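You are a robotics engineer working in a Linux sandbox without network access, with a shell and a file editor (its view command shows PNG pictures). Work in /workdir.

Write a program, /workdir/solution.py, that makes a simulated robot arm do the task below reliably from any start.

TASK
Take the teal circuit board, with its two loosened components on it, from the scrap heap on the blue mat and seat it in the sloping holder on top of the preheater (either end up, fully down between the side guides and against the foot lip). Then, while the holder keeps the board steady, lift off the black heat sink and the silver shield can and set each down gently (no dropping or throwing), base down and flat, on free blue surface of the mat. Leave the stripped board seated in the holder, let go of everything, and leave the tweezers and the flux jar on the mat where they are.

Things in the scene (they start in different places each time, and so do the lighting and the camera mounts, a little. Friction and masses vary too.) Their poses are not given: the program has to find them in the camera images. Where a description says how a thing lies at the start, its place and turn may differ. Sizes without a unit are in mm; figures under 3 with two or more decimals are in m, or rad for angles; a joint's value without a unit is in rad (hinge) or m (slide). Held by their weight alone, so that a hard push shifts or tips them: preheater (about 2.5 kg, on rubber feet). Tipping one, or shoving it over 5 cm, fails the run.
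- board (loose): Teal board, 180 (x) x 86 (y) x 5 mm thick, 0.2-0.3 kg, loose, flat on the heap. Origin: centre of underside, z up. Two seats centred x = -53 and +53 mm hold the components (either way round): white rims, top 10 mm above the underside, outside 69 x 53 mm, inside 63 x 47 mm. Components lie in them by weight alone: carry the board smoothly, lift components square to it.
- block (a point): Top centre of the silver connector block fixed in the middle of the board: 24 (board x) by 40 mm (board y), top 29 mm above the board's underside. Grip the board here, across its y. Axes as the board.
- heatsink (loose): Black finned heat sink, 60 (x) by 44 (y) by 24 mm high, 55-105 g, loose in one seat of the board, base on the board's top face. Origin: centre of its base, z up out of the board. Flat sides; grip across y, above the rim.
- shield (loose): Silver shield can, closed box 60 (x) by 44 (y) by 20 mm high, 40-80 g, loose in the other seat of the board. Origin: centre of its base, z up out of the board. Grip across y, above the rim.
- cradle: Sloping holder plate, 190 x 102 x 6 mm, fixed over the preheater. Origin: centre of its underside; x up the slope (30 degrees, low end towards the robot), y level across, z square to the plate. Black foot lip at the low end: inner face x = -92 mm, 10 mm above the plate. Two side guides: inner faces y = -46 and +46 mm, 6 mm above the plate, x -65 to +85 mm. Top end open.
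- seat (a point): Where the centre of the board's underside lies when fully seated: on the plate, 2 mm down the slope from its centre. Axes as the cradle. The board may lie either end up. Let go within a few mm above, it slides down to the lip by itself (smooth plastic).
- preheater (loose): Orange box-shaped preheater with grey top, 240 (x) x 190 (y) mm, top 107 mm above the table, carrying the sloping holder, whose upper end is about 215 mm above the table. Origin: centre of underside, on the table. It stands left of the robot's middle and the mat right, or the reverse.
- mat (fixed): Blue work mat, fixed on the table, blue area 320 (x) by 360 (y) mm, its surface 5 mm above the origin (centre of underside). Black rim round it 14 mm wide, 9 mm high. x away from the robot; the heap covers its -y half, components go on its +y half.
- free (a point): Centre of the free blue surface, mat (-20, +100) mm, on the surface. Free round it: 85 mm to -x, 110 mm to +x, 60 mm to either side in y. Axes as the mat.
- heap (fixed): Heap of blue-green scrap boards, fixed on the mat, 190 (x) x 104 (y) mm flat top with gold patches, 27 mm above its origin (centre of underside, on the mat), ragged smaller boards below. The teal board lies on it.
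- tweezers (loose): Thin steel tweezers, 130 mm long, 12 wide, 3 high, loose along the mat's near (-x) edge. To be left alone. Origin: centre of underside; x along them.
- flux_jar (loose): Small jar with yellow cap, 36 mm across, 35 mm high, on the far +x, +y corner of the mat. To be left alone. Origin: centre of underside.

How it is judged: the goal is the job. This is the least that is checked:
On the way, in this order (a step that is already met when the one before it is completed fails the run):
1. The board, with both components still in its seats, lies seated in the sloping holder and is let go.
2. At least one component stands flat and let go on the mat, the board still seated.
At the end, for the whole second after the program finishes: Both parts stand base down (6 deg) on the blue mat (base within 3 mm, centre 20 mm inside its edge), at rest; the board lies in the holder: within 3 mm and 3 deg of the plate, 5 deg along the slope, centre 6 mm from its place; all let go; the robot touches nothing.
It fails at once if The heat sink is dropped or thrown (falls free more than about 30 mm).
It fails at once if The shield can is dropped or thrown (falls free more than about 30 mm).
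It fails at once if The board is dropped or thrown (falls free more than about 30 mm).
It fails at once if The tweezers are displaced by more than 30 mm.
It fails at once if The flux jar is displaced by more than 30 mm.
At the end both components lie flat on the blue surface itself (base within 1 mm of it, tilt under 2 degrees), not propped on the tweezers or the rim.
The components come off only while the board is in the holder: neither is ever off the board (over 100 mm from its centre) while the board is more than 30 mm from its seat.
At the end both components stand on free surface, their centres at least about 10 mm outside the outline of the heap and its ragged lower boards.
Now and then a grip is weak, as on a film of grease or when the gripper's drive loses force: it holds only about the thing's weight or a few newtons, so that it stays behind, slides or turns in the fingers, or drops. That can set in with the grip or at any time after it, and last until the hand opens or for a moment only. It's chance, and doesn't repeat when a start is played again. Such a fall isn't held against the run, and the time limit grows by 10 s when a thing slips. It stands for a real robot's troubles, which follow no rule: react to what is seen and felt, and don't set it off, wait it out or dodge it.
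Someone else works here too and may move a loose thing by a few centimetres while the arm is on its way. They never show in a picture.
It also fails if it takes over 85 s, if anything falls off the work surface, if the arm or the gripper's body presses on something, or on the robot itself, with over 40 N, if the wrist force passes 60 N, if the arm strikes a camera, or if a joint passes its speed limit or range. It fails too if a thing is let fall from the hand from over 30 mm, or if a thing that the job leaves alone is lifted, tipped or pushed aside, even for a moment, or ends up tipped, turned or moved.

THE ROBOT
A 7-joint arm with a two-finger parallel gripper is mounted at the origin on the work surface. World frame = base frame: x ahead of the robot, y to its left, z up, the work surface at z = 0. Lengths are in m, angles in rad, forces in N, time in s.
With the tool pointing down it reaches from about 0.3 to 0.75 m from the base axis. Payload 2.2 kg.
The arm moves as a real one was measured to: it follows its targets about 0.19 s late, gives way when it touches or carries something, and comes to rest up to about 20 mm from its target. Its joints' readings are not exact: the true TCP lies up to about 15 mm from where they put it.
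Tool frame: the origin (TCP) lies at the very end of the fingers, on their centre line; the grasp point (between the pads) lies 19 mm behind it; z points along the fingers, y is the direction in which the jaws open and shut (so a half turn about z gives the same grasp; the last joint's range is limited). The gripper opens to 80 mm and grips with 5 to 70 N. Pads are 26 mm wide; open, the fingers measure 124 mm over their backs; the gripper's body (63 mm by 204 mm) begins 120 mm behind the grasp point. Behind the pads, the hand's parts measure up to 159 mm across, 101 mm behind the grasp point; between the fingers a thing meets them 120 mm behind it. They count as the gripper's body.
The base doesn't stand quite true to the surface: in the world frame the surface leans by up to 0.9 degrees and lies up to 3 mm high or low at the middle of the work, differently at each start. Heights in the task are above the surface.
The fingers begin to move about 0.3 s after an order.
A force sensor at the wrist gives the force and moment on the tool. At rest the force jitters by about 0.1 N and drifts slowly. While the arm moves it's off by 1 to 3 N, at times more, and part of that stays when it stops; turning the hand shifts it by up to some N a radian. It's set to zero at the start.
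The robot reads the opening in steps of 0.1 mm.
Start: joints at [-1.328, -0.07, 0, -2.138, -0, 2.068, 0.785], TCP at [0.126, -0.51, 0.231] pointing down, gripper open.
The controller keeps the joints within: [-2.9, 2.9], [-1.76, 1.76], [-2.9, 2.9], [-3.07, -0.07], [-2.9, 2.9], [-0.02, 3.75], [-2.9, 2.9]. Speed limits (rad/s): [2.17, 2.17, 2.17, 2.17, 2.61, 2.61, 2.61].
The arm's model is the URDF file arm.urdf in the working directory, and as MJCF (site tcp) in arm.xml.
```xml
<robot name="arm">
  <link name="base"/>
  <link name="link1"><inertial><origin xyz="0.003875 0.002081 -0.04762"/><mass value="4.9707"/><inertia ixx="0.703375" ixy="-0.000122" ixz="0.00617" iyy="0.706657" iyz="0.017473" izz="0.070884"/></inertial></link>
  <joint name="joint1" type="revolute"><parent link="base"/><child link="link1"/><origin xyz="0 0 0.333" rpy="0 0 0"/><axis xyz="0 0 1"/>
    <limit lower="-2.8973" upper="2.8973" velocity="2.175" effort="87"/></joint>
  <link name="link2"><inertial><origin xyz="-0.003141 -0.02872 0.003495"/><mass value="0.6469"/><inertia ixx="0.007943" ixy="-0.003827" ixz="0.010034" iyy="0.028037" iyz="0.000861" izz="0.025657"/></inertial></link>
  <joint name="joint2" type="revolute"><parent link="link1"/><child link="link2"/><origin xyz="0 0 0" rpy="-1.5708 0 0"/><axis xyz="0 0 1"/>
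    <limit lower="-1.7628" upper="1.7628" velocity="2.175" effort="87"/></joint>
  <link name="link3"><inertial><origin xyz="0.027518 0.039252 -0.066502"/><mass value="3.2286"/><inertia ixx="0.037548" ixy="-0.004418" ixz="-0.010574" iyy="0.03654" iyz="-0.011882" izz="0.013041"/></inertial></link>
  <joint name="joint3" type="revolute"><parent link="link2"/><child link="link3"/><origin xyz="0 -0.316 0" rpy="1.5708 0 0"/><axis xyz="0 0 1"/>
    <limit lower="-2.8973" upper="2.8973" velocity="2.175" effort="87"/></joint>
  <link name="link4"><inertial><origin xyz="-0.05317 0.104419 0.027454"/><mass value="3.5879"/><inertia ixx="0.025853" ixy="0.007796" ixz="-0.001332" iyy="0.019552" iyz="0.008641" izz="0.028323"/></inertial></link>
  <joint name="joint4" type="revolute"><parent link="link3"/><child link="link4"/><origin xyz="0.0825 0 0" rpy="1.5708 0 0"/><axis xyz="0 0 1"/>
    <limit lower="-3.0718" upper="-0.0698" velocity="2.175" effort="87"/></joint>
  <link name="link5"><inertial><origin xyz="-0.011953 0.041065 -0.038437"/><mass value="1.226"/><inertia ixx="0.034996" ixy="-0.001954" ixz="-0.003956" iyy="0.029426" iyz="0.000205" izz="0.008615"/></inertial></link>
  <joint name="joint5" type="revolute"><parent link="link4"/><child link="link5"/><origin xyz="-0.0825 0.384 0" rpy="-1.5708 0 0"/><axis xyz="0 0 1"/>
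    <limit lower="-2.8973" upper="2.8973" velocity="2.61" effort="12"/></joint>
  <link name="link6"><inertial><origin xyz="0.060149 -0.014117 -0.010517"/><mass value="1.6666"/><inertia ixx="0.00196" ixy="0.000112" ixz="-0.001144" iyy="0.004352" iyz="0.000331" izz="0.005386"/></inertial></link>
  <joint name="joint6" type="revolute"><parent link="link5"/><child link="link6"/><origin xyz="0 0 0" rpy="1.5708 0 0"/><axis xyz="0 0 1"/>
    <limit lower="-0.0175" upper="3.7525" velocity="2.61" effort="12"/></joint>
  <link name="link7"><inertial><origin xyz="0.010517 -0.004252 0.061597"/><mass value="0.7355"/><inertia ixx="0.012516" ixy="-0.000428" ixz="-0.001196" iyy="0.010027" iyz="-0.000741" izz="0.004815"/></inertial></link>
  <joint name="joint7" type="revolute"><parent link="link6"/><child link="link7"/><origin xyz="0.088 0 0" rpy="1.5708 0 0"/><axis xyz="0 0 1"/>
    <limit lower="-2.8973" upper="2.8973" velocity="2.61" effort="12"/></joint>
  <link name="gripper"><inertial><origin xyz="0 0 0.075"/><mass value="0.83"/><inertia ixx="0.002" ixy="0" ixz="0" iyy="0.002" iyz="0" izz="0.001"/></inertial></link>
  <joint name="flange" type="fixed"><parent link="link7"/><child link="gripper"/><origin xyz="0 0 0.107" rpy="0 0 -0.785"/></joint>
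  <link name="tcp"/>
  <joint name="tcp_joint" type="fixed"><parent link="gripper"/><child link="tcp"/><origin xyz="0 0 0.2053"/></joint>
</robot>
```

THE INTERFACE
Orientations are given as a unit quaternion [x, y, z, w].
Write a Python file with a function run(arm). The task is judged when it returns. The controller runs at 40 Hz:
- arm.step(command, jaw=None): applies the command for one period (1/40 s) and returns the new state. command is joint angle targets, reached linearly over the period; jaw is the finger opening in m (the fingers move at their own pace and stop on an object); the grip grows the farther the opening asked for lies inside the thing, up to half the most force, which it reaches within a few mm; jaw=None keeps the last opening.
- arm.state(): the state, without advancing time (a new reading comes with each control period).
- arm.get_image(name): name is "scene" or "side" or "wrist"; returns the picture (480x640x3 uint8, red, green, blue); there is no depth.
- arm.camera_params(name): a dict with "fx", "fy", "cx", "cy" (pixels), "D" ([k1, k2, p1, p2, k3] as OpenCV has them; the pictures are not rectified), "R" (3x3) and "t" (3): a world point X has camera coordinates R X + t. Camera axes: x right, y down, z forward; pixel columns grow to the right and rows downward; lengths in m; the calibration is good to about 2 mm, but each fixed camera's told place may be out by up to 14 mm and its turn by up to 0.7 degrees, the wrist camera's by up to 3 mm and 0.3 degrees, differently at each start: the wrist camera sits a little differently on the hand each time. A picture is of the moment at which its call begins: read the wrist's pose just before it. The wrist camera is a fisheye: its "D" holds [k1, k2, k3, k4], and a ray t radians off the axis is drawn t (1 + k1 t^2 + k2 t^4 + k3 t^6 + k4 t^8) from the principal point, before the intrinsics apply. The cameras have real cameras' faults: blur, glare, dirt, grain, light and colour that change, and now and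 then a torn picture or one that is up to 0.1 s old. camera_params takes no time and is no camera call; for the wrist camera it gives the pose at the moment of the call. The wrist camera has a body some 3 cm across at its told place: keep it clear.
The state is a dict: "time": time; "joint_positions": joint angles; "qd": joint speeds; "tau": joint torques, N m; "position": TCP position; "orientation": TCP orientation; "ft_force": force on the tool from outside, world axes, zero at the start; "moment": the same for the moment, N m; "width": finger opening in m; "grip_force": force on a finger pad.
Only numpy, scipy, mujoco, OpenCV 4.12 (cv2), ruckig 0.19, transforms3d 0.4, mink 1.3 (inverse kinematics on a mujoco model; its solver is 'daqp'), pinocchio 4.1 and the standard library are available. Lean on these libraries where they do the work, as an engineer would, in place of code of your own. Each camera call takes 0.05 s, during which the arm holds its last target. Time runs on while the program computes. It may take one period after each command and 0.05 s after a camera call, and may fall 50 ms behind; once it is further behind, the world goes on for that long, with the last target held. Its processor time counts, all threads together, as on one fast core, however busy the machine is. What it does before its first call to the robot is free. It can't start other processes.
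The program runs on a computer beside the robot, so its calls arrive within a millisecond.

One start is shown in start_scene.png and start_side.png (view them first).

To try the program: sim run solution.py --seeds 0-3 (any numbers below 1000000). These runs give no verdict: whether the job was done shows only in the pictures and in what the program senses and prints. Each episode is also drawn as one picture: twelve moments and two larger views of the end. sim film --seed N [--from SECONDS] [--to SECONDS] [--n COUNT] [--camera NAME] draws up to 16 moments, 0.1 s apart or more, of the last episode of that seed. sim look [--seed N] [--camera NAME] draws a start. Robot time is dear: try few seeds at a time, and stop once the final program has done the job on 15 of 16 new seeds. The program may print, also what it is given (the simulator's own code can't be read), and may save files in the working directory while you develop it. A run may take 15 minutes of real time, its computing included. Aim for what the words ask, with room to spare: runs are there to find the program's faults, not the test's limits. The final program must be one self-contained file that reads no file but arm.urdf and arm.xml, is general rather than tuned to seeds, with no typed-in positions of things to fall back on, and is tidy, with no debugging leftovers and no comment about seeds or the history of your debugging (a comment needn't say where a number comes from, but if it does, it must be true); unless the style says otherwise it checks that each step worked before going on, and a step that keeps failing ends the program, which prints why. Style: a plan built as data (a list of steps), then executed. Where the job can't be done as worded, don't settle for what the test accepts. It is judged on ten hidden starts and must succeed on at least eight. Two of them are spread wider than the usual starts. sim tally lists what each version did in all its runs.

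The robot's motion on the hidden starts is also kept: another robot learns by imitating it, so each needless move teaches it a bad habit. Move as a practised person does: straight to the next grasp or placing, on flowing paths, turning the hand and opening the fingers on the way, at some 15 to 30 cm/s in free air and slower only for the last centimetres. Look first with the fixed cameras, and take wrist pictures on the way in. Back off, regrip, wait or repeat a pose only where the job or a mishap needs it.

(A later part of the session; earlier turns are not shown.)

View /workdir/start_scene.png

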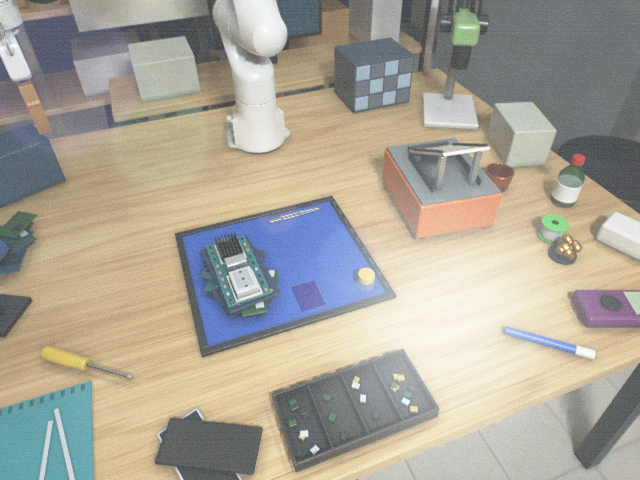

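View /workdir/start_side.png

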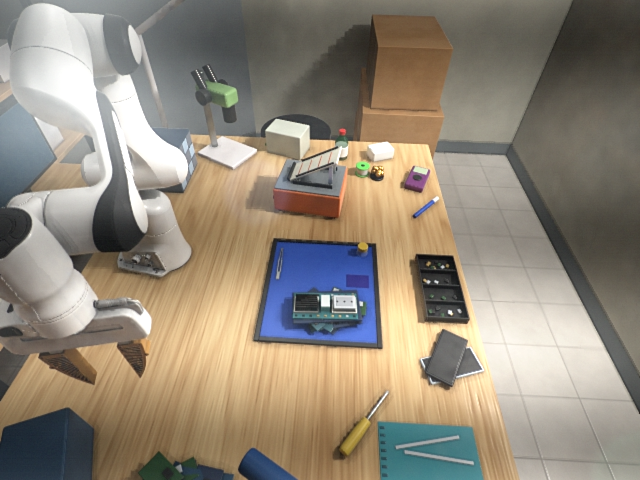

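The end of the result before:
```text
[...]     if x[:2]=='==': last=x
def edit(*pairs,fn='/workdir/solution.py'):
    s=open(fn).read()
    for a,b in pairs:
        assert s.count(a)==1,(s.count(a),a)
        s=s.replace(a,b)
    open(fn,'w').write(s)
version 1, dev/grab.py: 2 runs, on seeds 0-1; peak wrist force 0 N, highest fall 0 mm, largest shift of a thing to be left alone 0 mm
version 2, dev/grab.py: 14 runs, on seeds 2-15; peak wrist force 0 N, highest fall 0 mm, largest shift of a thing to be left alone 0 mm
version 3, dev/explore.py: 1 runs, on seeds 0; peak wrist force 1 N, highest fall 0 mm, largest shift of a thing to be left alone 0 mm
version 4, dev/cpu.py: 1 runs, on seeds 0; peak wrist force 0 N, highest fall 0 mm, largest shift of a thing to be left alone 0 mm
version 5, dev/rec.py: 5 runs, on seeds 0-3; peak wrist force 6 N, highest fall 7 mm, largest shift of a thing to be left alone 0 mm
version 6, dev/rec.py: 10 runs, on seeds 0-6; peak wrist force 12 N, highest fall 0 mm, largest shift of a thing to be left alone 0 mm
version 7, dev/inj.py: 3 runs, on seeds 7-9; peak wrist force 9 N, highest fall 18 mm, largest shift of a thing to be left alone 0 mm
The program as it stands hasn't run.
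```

```bash
cd /workdir && sed -n 995,1130p solution.py; export OMP_NUM_THREADS=1; for s in 7 9; do python dev/log.py $s 0 | grep -E "mat|==" ; echo; done
```

```text
        hand.jaw = OPEN
        if np.any(offset(hand.pose) > (70, 7, 50)):      # else the open fingers can slide straight there
            self.travel(above(45), FAST, self.watch(landmark))
            if not hand.until(lambda: track.recent(hand), 2, above(45), self.watch(landmark)):
                self.lost, self.origin, self.seat_of = landmark, track.pose, None
                raise Mishap(f'the {landmark} is not where it was expected')
        each = self.watch(landmark, check=stays)
        hand.line(above(0), 1.3 * NEAR, each)
        if not hand.until(arriving, 2, above(0), each):
            raise Mishap(f'the hand did not get to the {name}', back_off=True)

        hand.jaw = (kind.width - 14) * MM
        hand.until(lambda: hand.state['width'] < (kind.width + 8) * MM, 1.5, above(0), self.watch())
        hand.free = False
        firm = hand.until(lambda: hand.state['grip_force'] > FIRM, 0.5)
        if not firm or abs(hand.state['width'] / MM - kind.width + 1) > 3.5:
            raise Mishap(f'the fingers got no firm grip on the {name}')
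        hand.hold(hand.state['joint_positions'])
        hand.free, self.origin = True, self.where(name)
        self.change_hands(name, name)
        self.seat_of = self.riding.pop(name, None)
        hand.withdraw(30, NEAR, self.watch('board'))

    def seat(self, name):
        """Lays the held board between the holder's guides and lets go."""
        hand, holder = self.hand, self.tracks['holder']

        def at(x, z):
            return lambda: holder.pose @ SLOPE @ shift(x, 0, z) @ inv(self.tracks[name].pose)

        def insecure():
            here = hand.pose[:3, 3]
            way_back, way_on = (np.linalg.norm(T[:3, 3] - here) for T in (self.origin, holder.pose))
            return (self.slid or hand.time > self.firm + 0.3) and way_back < way_on

        def stays():
            x, y = self.misfit()[:2]
            if abs(y) > 4 or not -3 < x < 15:
                raise Mishap('the holder has been moved', back_off=True)

        def lined_up():
            x, y, z, yaw, pitch, roll = self.misfit()
            return (holder.steady(hand, 3) and z < 24 and 2 < x < 11
                    and abs(y) + 1.4 * abs(yaw) < 1.8 and max(abs(pitch), abs(roll)) < 2)

        each = self.watch('holder', name)
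        self.travel(at(-15, 45), CARRY, lambda: each() or insecure())
        if insecure():
            self.lower(lambda: self.origin, CARRY, self.watch(name))
            raise Mishap('the grip on the board was weak, so it was put back')
        if not hand.until(lambda: holder.recent(hand), 1.5, at(-15, 45), each):
            raise Mishap('the holder is not where it was expected', back_off=True)
        hand.line(at(7, 14), NEAR, each)
        if not hand.until(lined_up, 1.5, at(7, 14), each):
            raise Mishap('the board did not line up with the holder', back_off=True)
        if not hand.touch(at(-2, -20)(), self.watch('holder', check=stays)):
            raise Mishap('the board did not meet the holder', back_off=True)
        if self.misfit()[2] > 4.5 and not self.stood_high:
            self.stood_high = True
            raise Mishap('the board came down on a guide or the lip', back_off=True)
        self.centring = self.tracks[name].pose[1, 3] / MM
        print('contact', self.misfit())
        self.release()
        self.riding = {part: shift(-1.3) @ T for part, T in self.riding.items()}
        board = self.tracks[name]
        if not hand.until(lambda: board.recent(hand) and self.belongs(name), 1.2, each=self.watch(name, 'holder')):
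            print('unseated', self.misfit())
            raise Mishap('the board does not lie in its seat')
        print('seated', self.misfit())
        self.done.add(name)

    def set_down(self, name):
        """Stands the held component on free surface of the mat and lets go."""
        others = [(inv(self.where('mat')) @ self.where(other))[0, 3] / MM for other in self.done - {'board'}]
        x = 35 if not others else others[0] - 80 if others[0] > -5 else others[0] + 80
        self.lower(lambda: self.where('mat') @ shift(np.clip(x, -80, 65), 100, 5), FAST, self.watch('mat'))
        print('contact', numbers(inv(self.where('mat')) @ self.where(name)) / UNITS)
        self.origin, self.seat_of = self.where(name), None
        _, likeness = self.vision.scan([self.hand.picture('wrist')], self.scene(), name, FINE_STEPS, 3)
        print('likeness', likeness)
        self.hand.withdraw(35, 2 * NEAR, self.watch())
        if likeness < 0.35 or not self.belongs(name):
            self.lost = name
            raise Mishap(f'the {name} does not stand where it was set down')
        self.done.add(name)

    def finish(self):
        self.hand.withdraw(25, 2 * NEAR)
        self.hand.settle()


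# ---------------------------------------------------------------- the plan
# A step that handles a thing is skipped once that thing lies where it belongs.
Step = namedtuple('Step', 'action things needs_grip', defaults=((), False))
PLAN = [Step(Job.survey),
        Step(Job.pick, ['board']),
        Step(Job.seat, ['board'], needs_grip=True),
        Step(Job.pick, ['heatsink']),
        Step(Job.set_down, ['heatsink'], needs_grip=True),
        Step(Job.pick, ['shield']),
        Step(Job.set_down, ['shield'], needs_grip=True),
        Step(Job.finish)]
TRIES = 4


def run(arm):
    job = Job()
    job.hand.connect(arm)
    index, failures = 0, [0] * len(PLAN)
    try:
        while index < len(PLAN):
            step = PLAN[index]
            try:
                if job.done.isdisjoint(step.things):
                    step.action(job, *step.things)
                index += 1
            except Mishap as mishap:
                print(f'{job.hand.time:.1f} s: {mishap}')
                failures[index] += 1
                if failures[index] == TRIES:
                    raise DeadEnd(f'step {step.action.__name__} failed {TRIES} times; last, {mishap}')
                job.recover(mishap.back_off)
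                if step.needs_grip and not job.held:
                    index -= 1
                elif job.held and not step.needs_grip:
                    index += 1
    except DeadEnd as reason:
        print(f'Stopped: {reason}')
    else:
        print('Done: the board is seated and both components stand on the mat.')
0.00 == hold
0.92 == travel
3.89 == until
3.89 == line
4.29 == until
4.29 == line
4.49 == until
4.49 == line
5.07 == until
5.17 == hold
5.52 == travel
7.45 == until
7.45 == line
7.88 == until
7.88 == line
8.28 == touch
9.15 == hold
9.15 == release
9.15 == until
9.53 == hold
9.53 == until
9.60 == until
9.68 == line
10.15 == until
10.15 == line
10.50 == until
10.50 == line
11.03 == until
11.15 == hold
11.50 == travel
12.47    #29 mat [437.1 278.7   3.7  -1.6  -0.3   0.1] sh 1.00 v 0.25
12.75    #30 mat [437.9 278.7   6.9  -1.6  -0.7   0.2] sh 1.00 v 0.27
13.03    #31 mat [439.6 280.4   7.8  -1.6  -0.9   0.3] sh 1.00 v 0.23
13.30    #32 mat [441.4 281.3   8.9  -1.7  -1.    0.3] sh 0.94 v 0.28
13.57    #33 mat [445.5 278.    1.4  -1.7  -0.9   0.4] sh 0.67 v 0.26
13.65 == line
14.07 == touch
14.50 == hold
14.50 == release
14.50 == until
14.88 == hold
14.88 == until
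15.15 == travel
17.43 == until
17.43 == line
17.82 == until
17.82 == line
18.20 == until
18.20 == line
18.73 == until
18.85 == hold
19.20 == travel
20.12    #43 mat [437.  275.8   2.1  -1.8  -1.    0.3] sh 1.00 v 0.26
20.40    #44 mat [438.2 276.7   5.7  -1.8  -1.2   0.3] sh 0.98 v 0.29
20.68    #45 mat [439.5 279.    8.   -1.6  -1.2   0.4] sh 0.97 v 0.28
20.95    #46 mat [441.  281.7   9.3  -1.7  -1.2   0.4] sh 0.93 v 0.28
21.23    #47 mat [442.6 283.8   9.8  -1.7  -1.2   0.6] sh 0.90 v 0.29
21.50 == line
21.50    #48 mat [444.5 285.6   9.8  -1.6  -1.1   0.6] sh 0.83 v 0.28
21.93 == touch
22.48 == hold
22.48 == release
22.48 == until
22.85 == hold
22.85 == until
23.27 == until

0.00 == hold
0.92 == travel
3.84 == until
3.84 == line
4.22 == until
4.22 == line
4.39 == until
4.39 == line
4.97 == until
5.07 == hold
5.42 == travel
6.04 == travel
6.27 == recover
6.27 == until
7.07 == until
7.67 == find
7.72    #13 mat [577.6 180.6   2.1   4.8   0.   -0.1] sh 0.80 v 0.00
8.79 == travel
9.12 == until
9.12 == line
9.47 == until
9.47 == line
9.69 == until
9.69 == line
10.27 == until
10.37 == hold
10.72 == travel
12.67 == until
12.67 == line
13.09 == until
13.09 == line
13.34 == touch
13.77 == hold
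13.77 == recover
13.77 == hold
13.77 == until
14.17 == travel
14.52 == until
14.52 == line
14.94 == until
14.94 == line
15.19 == touch
15.99 == hold
15.99 == release
15.99 == until
16.37 == hold
16.37 == until
16.44 == until
16.54 == line
16.94 == until
16.94 == line
17.24 == until
17.24 == line
17.77 == until
17.89 == hold
18.24 == travel
18.97    #43 mat [574.5 175.8  -5.2   4.9   0.   -0.1] sh 0.85 v 0.28
19.24    #44 mat [575.9 176.8  -3.1   4.9  -0.    0.1] sh 0.85 v 0.26
19.52    #45 mat [577.1 179.   -1.4   4.9  -0.   -0. ] sh 0.80 v 0.28
19.79    #46 mat [577.6 177.7   3.5   4.8  -0.1  -0. ] sh 0.82 v 0.26
20.07    #47 mat [579.6 180.6   3.4   4.6  -0.1  -0.1] sh 0.74 v 0.29
20.34    #48 mat [584.  174.9  -5.4   4.6  -0.2   0. ] sh 0.79 v 0.26
20.37 == line
20.79 == touch
21.24 == hold
21.24 == release
21.24 == until
21.62 == hold
21.62 == until
21.89 == travel
24.14 == until
24.14 == line
24.52 == until
24.52 == line
24.72 == until
24.72 == line
25.24 == until
25.37 == hold
25.72 == travel
26.57    #57 mat [574.3 178.7  -2.3   4.9  -0.1  -0.3] sh 0.91 v 0.27
26.84    #58 mat [576.5 181.9  -1.5   4.9  -0.1  -0.4] sh 0.81 v 0.29
27.12    #59 mat [576.3 182.3   3.1   4.7  -0.2  -0.8] sh 0.78 v 0.29
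27.39    #60 mat [578.  182.6   4.5   4.8  -0.2  -0.5] sh 0.93 v 0.28
27.67    #61 mat [580.  184.2   4.3   4.7  -0.3  -0.4] sh 0.91 v 0.28
27.87 == line
27.94    #62 mat [581.  185.3   4.5   4.5  -0.2  -0.5] sh 0.91 v 0.27
28.29 == touch
28.92 == hold
28.92 == release
28.92 == until
29.29 == hold
29.29 == until
29.72 == until
```

```bash
cd /workdir && export OMP_NUM_THREADS=1; python dev/log.py 9 3 12.5 16.1; cat dev/util.py | head -30
```

```text
12.57 [ 549.7 -136.7  247.8    8.4  -26.1   -0.9] v25 lag[-0.7  2.  -1.9] e10 F[-1.3  0.7 -3.1] w37.7 g35 
12.64    #26 holder [ 567.4 -210.   175.1   10.5    0.    -0.6] sh 0.74 v 0.24
12.64    #26 board* [ -1.2  -1.9 -12.2  -0.    0.1   0. ] sh 0.61 v 0.20
12.67 == until
12.67 == line
12.69 [ 541.4 -163.2  245.6    9.7  -28.1   -0.8] v20 lag[ 1.3  4.4 -1.6] e11 F[-0.9 -0.1 -3.5] w37.7 g35 
12.77 [ 537.  -175.   242.6   10.2  -28.9   -0.7] v16 lag[ 2.2  2.1 -1.3] e9 F[-0.9  0.5 -4.8] w37.7 g35 
12.84 [ 534.5 -186.1  237.9   10.9  -29.8   -0.6] v17 lag[ 1.3 -1.5 -1.2] e9 F[-1.   1.3 -3.6] w37.7 g35 
12.92    #27 holder [ 566.6 -209.8  174.1   10.3    0.    -0.6] sh 0.75 v 0.17
12.92    #27 board* [ -1.   -1.8 -12.2  -0.    0.1   0. ] sh 0.61 v 0.15
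12.97 [ 532.6 -202.4  226.2   11.3  -30.4   -0.5] v15 lag[ 0.2 -3.6 -0.8] e10 F[-1.7 -0.7 -3.9] w37.7 g35 
13.04 [ 533.2 -208.4  219.4   11.3  -30.3   -0.6] v10 lag[ 1.2 -2.6 -0.2] e11 F[-2.1  0.5 -4.5] w37.7 g35 
13.09 == until
13.09 == line
13.12 [ 536.7 -210.8  214.5   11.1  -30.3   -0.5] v8 lag[ 1.9 -1.5 -0.2] e11 F[-2.4 -0.  -4.1] w37.7 g35 
13.19    #28 holder [ 566.4 -209.7  172.4   10.3    0.    -0.7] sh 0.98 v 0.08
13.19    #28 board* [ -1.1  -1.8 -12.2   0.    0.1   0. ] sh 0.82 v 0.08
13.24 [ 546.  -211.   209.5   10.8  -30.3   -0.5] v9 lag[ 1.9 -0.  -0.8] e10 F[-1.  -0.1 -3.6] w37.7 g35 
13.32 [ 551.5 -210.5  207.2   10.8  -30.3   -0.6] v8 lag[ 1.5  0.6 -1.4] e9 F[-1.1 -0.1 -3.4] w37.7 g35 
13.34 == touch
13.39 [ 556.5 -208.6  205.2   10.7  -30.3   -0.6] v7 lag[ 0.5 -0.3 -2.1] e8 F[-1.1  0.7 -3.8] w37.7 g35 
13.47    #29 holder [ 564.1 -209.6  172.8   10.9    0.    -0.7] sh 0.72 v 0.06
13.52 [ 560.9 -206.1  201.8   10.8  -30.2   -0.6] v3 lag[-1.  -2.5 -1.7] e4 F[-0.2  1.6 -3.7] w37.7 g35 
13.59 [ 561.3 -205.8  199.8   10.8  -30.1   -0.6] v3 lag[-1.1 -2.9 -0.7] e3 F[-0.7  1.5 -4.2] w37.7 g35 X
13.67 [ 560.9 -205.9  197.9   10.7  -30.    -0.6] v3 lag[-0.7 -2.8  0.4] e4 F[-1.   1.1 -3.8] w37.7 g35 X
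13.74    #30 holder [ 564.3 -209.5  173.5   10.9    0.    -0.7] sh 0.59 v 0.03
13.77 == hold
13.77 == recover
13.77 == hold
13.77 == until
13.79 [ 561.4 -206.3  196.2   10.7  -30.1   -0.5] v2 lag[-0.  -2.5  0.1] e5 F[-3.9  1.1  0.1] w37.7 g35 
13.87 [ 561.9 -207.   196.5   10.7  -30.2   -0.6] v1 lag[-0.7 -1.9 -0.4] e17 F[-3.9  2.3  0.9] w37.7 g35 
13.94 [ 561.7 -207.7  196.8   10.7  -30.2   -0.6] v1 lag[-0.7 -1.2 -0.6] e11 F[-1.2  1.  -4. ] w37.7 g35 
14.02 [ 561.3 -208.6  197.1   10.7  -30.2   -0.8] v2 lag[-0.7 -0.4 -0.5] e8 F[-1.4  1.1 -3.7] w37.7 g35 
14.09 [ 560.5 -210.   198.2   10.8  -30.    -1.1] v3 lag[-0.8  0.8  0.2] e4 F[-1.2  1.3 -4.1] w37.7 g35 
14.17 == travel
14.17 [ 558.8 -210.8  200.7   10.8  -29.8   -1.2] v5 lag[-1.1  1.6  1.1] e8 F[-1.   0.7 -4.8] w37.7 g35 
14.24    #31 holder [ 559.8 -231.5  173.6   11.     0.    -0.8] sh 0.75 v 0.06
14.24    #31 board* [ -0.9  -1.7 -12.2   0.1   0.1   0. ] sh 0.63 v 0.08
14.29 [ 554.4 -210.8  208.1   10.7  -29.7   -1.1] v8 lag[-1.7  1.1  2.4] e11 F[-1.4  1.  -4.4] w37.7 g35 
14.37 [ 551.1 -211.   213.5   10.7  -29.8   -1. ] v9 lag[-2.1  0.6  2.5] e12 F[ 0.2  1.5 -3.6] w37.7 g35 
14.44 [ 545.9 -212.1  217.6   10.8  -29.8   -1. ] v9 lag[-1.9  0.6  2.3] e10 F[ 0.2  1.8 -2.7] w37.7 g35 
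14.52 == until
14.52 == line
14.52    #32 holder [ 560.1 -231.3  173.8   10.8    0.    -0.8] sh 0.80 v 0.10
14.52    #32 board* [ -1.   -1.7 -12.2   0.    0.1   0. ] sh 0.67 v 0.11
14.57 [ 533.8 -216.6  219.7   11.   -29.9   -1. ] v11 lag[-0.9  1.2  0.7] e4 F[-0.1  1.4 -3.4] w37.7 g35 
14.64 [ 527.2 -220.4  218.9   11.1  -30.    -0.9] v10 lag[-0.4  0.8 -0.4] e7 F[-1.   1.7 -3.3] w37.7 g35 
14.72 [ 522.9 -225.5  217.5   11.3  -30.1   -0.9] v9 lag[-0.  -0.1 -0.9] e4 F[-1.7  0.8 -3.8] w37.7 g35 
14.79    #33 holder [ 560.1 -231.1  173.    10.6    0.    -0.8] sh 0.83 v 0.08
14.79    #33 board* [ -0.8  -1.7 -12.2  -0.    0.1   0. ] sh 0.73 v 0.05
14.84 [ 521.4 -232.9  215.1   11.4  -30.1   -0.9] v5 lag[ 1.  -0.4 -0.4] e6 F[-2.   0.2 -3.3] w37.7 g35 
14.92 [ 523.5 -234.8  213.5   11.4  -30.1   -0.9] v5 lag[ 2.2 -0.  -0.2] e9 F[-1.3  0.6 -3.5] w37.7 g35 
14.94 == until
14.94 == line
14.99 [ 528.2 -234.5  211.6   11.3  -30.2   -0.7] v8 lag[ 2.6 -0.  -0.6] e10 F[-1.   1.4 -3.7] w37.7 g35 
15.07    #34 holder [ 560.5 -231.   172.2   10.4    0.    -0.8] sh 0.96 v 0.09
15.07    #34 board* [ -1.1  -1.7 -12.2   0.1   0.1   0. ] sh 0.78 v 0.09
15.12 [ 539.4 -231.8  207.8   11.2  -30.2   -0.7] v10 lag[ 1.5 -0.9 -1.5] e8 F[-0.8  1.8 -3.6] w37.7 g35 
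15.19 == touch
15.19 [ 545.5 -230.6  205.1   11.2  -30.1   -0.7] v9 lag[ 0.7 -1.2 -1.6] e6 F[-1.1  0.8 -3.3] w37.7 g35 
15.27 [ 550.4 -229.5  202.7   11.2  -30.1   -0.8] v7 lag[-0.1 -1.4 -1.4] e3 F[ 0.2  1.3 -4.6] w37.7 g35 
15.34    #35 holder [ 559.5 -230.5  174.    10.5    0.    -0.8] sh 0.74 v 0.06
15.39 [ 554.  -228.7  199.4   11.1  -30.    -0.8] v3 lag[-0.8 -1.7  0. ] e2 F[-1.2  1.1 -4.3] w37.7 g35 X
15.47 [ 554.2 -228.8  198.    11.   -29.9   -0.8] v2 lag[-0.5 -1.5  0.9] e3 F[-1.2  0.6 -4.2] w37.7 g35 X
15.54 [ 554.1 -229.   196.7   10.9  -29.8   -0.7] v2 lag[-0.  -1.3  1.5] e3 F[-1.3  1.  -3.6] w37.7 g35 X
15.62    #36 holder [ 558.2 -231.   173.7   11.     0.    -0.9] sh 0.75 v 0.02
15.67 [ 554.7 -229.1  194.1   10.9  -29.9   -0.8] v2 lag[ 0.2 -1.   1.4] e2 F[-1.1  1.4 -3.4] w37.7 g35 X
15.74 [ 555.1 -229.   192.2   10.9  -29.9   -0.8] v3 lag[ 0.4 -0.9  1.3] e2 F[-0.9  1.1 -3.3] w37.7 g35 X
15.82 [ 555.8 -228.8  190.2   10.9  -29.9   -0.8] v3 lag[ 0.3 -1.1  1.1] e2 F[-1.1  0.9 -3. ] w37.7 g35 X
15.89    #37 holder [ 559.5 -230.5  173.7   10.7    0.    -0.9] sh 0.80 v 0.03
15.94 [ 556.8 -228.6  186.7   11.   -30.    -0.8] v3 lag[ 0.2 -1.2  0.9] e2 F[-1.5  1.1 -3.3] w37.7 g35 X
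15.99 == hold
15.99 == release
15.99 == until
16.02 [ 557.8 -229.3  186.5   11.   -30.1   -1. ] v2 lag[ 0.2 -0.8 -0.8] e3 F[-3.4  1.1 -0.4] w37.7 g35 X
16.09 [ 558.3 -229.9  186.7   10.9  -30.3   -1. ] v1 lag[-0.7 -0.1 -1.2] e10 F[-3.3  2.1  0. ] w37.7 g35 X
import sys;sys.path.insert(0,'/workdir/dev');sys.path.insert(0,'/workdir')
import os
if os.path.exists('/workdir/solution.py'): from solution import *
else: from vis import *
import pickle,time
np.set_printoptions(precision=1,suppress=True,linewidth=200)
def handT(s):
    T=np.eye(4);T[:3,:3]=Rotation.from_quat(s['orientation']).as_matrix();T[:3,3]=s['position'];return T@FLIP
def show(T): return numbers(T)/([MM]*3+[DEG]*3)
def overlay(V,pic,poses,names,k=3,size=None):
    im=cv2.resize(pic.image,None,fx=k,fy=k,interpolation=cv2.INTER_CUBIC).clip(0,255).astype(np.uint8);allp=[]
    for n in names:
        l=V.visible_edges(pic,poses,n).point
        if not len(l): continue
        px=(pic.project(apply(poses[n],l))+.5)*k-.5;allp+=list(px)
        for p in px: cv2.circle(im,tuple(np.round(p*8).astype(int).tolist()),10,(255,0,255),-1,cv2.LINE_AA,3)
    if size:
        c=(np.min(allp,0)+np.max(allp,0))/2 if allp else (320*k,240*k)
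        im=cv2.getRectSubPix(im,size,(float(round(c[0])),float(round(c[1]))))
    return im
def montage(ims,cols,fn='/workdir/pics/o.png'):
    ims=list(ims)
    while len(ims)%cols: ims.append(ims[0]*0)
    cv2.imwrite(fn,np.vstack([np.hstack(ims[i:i+cols]) for i in range(0,len(ims),cols)])[...,::-1])
```

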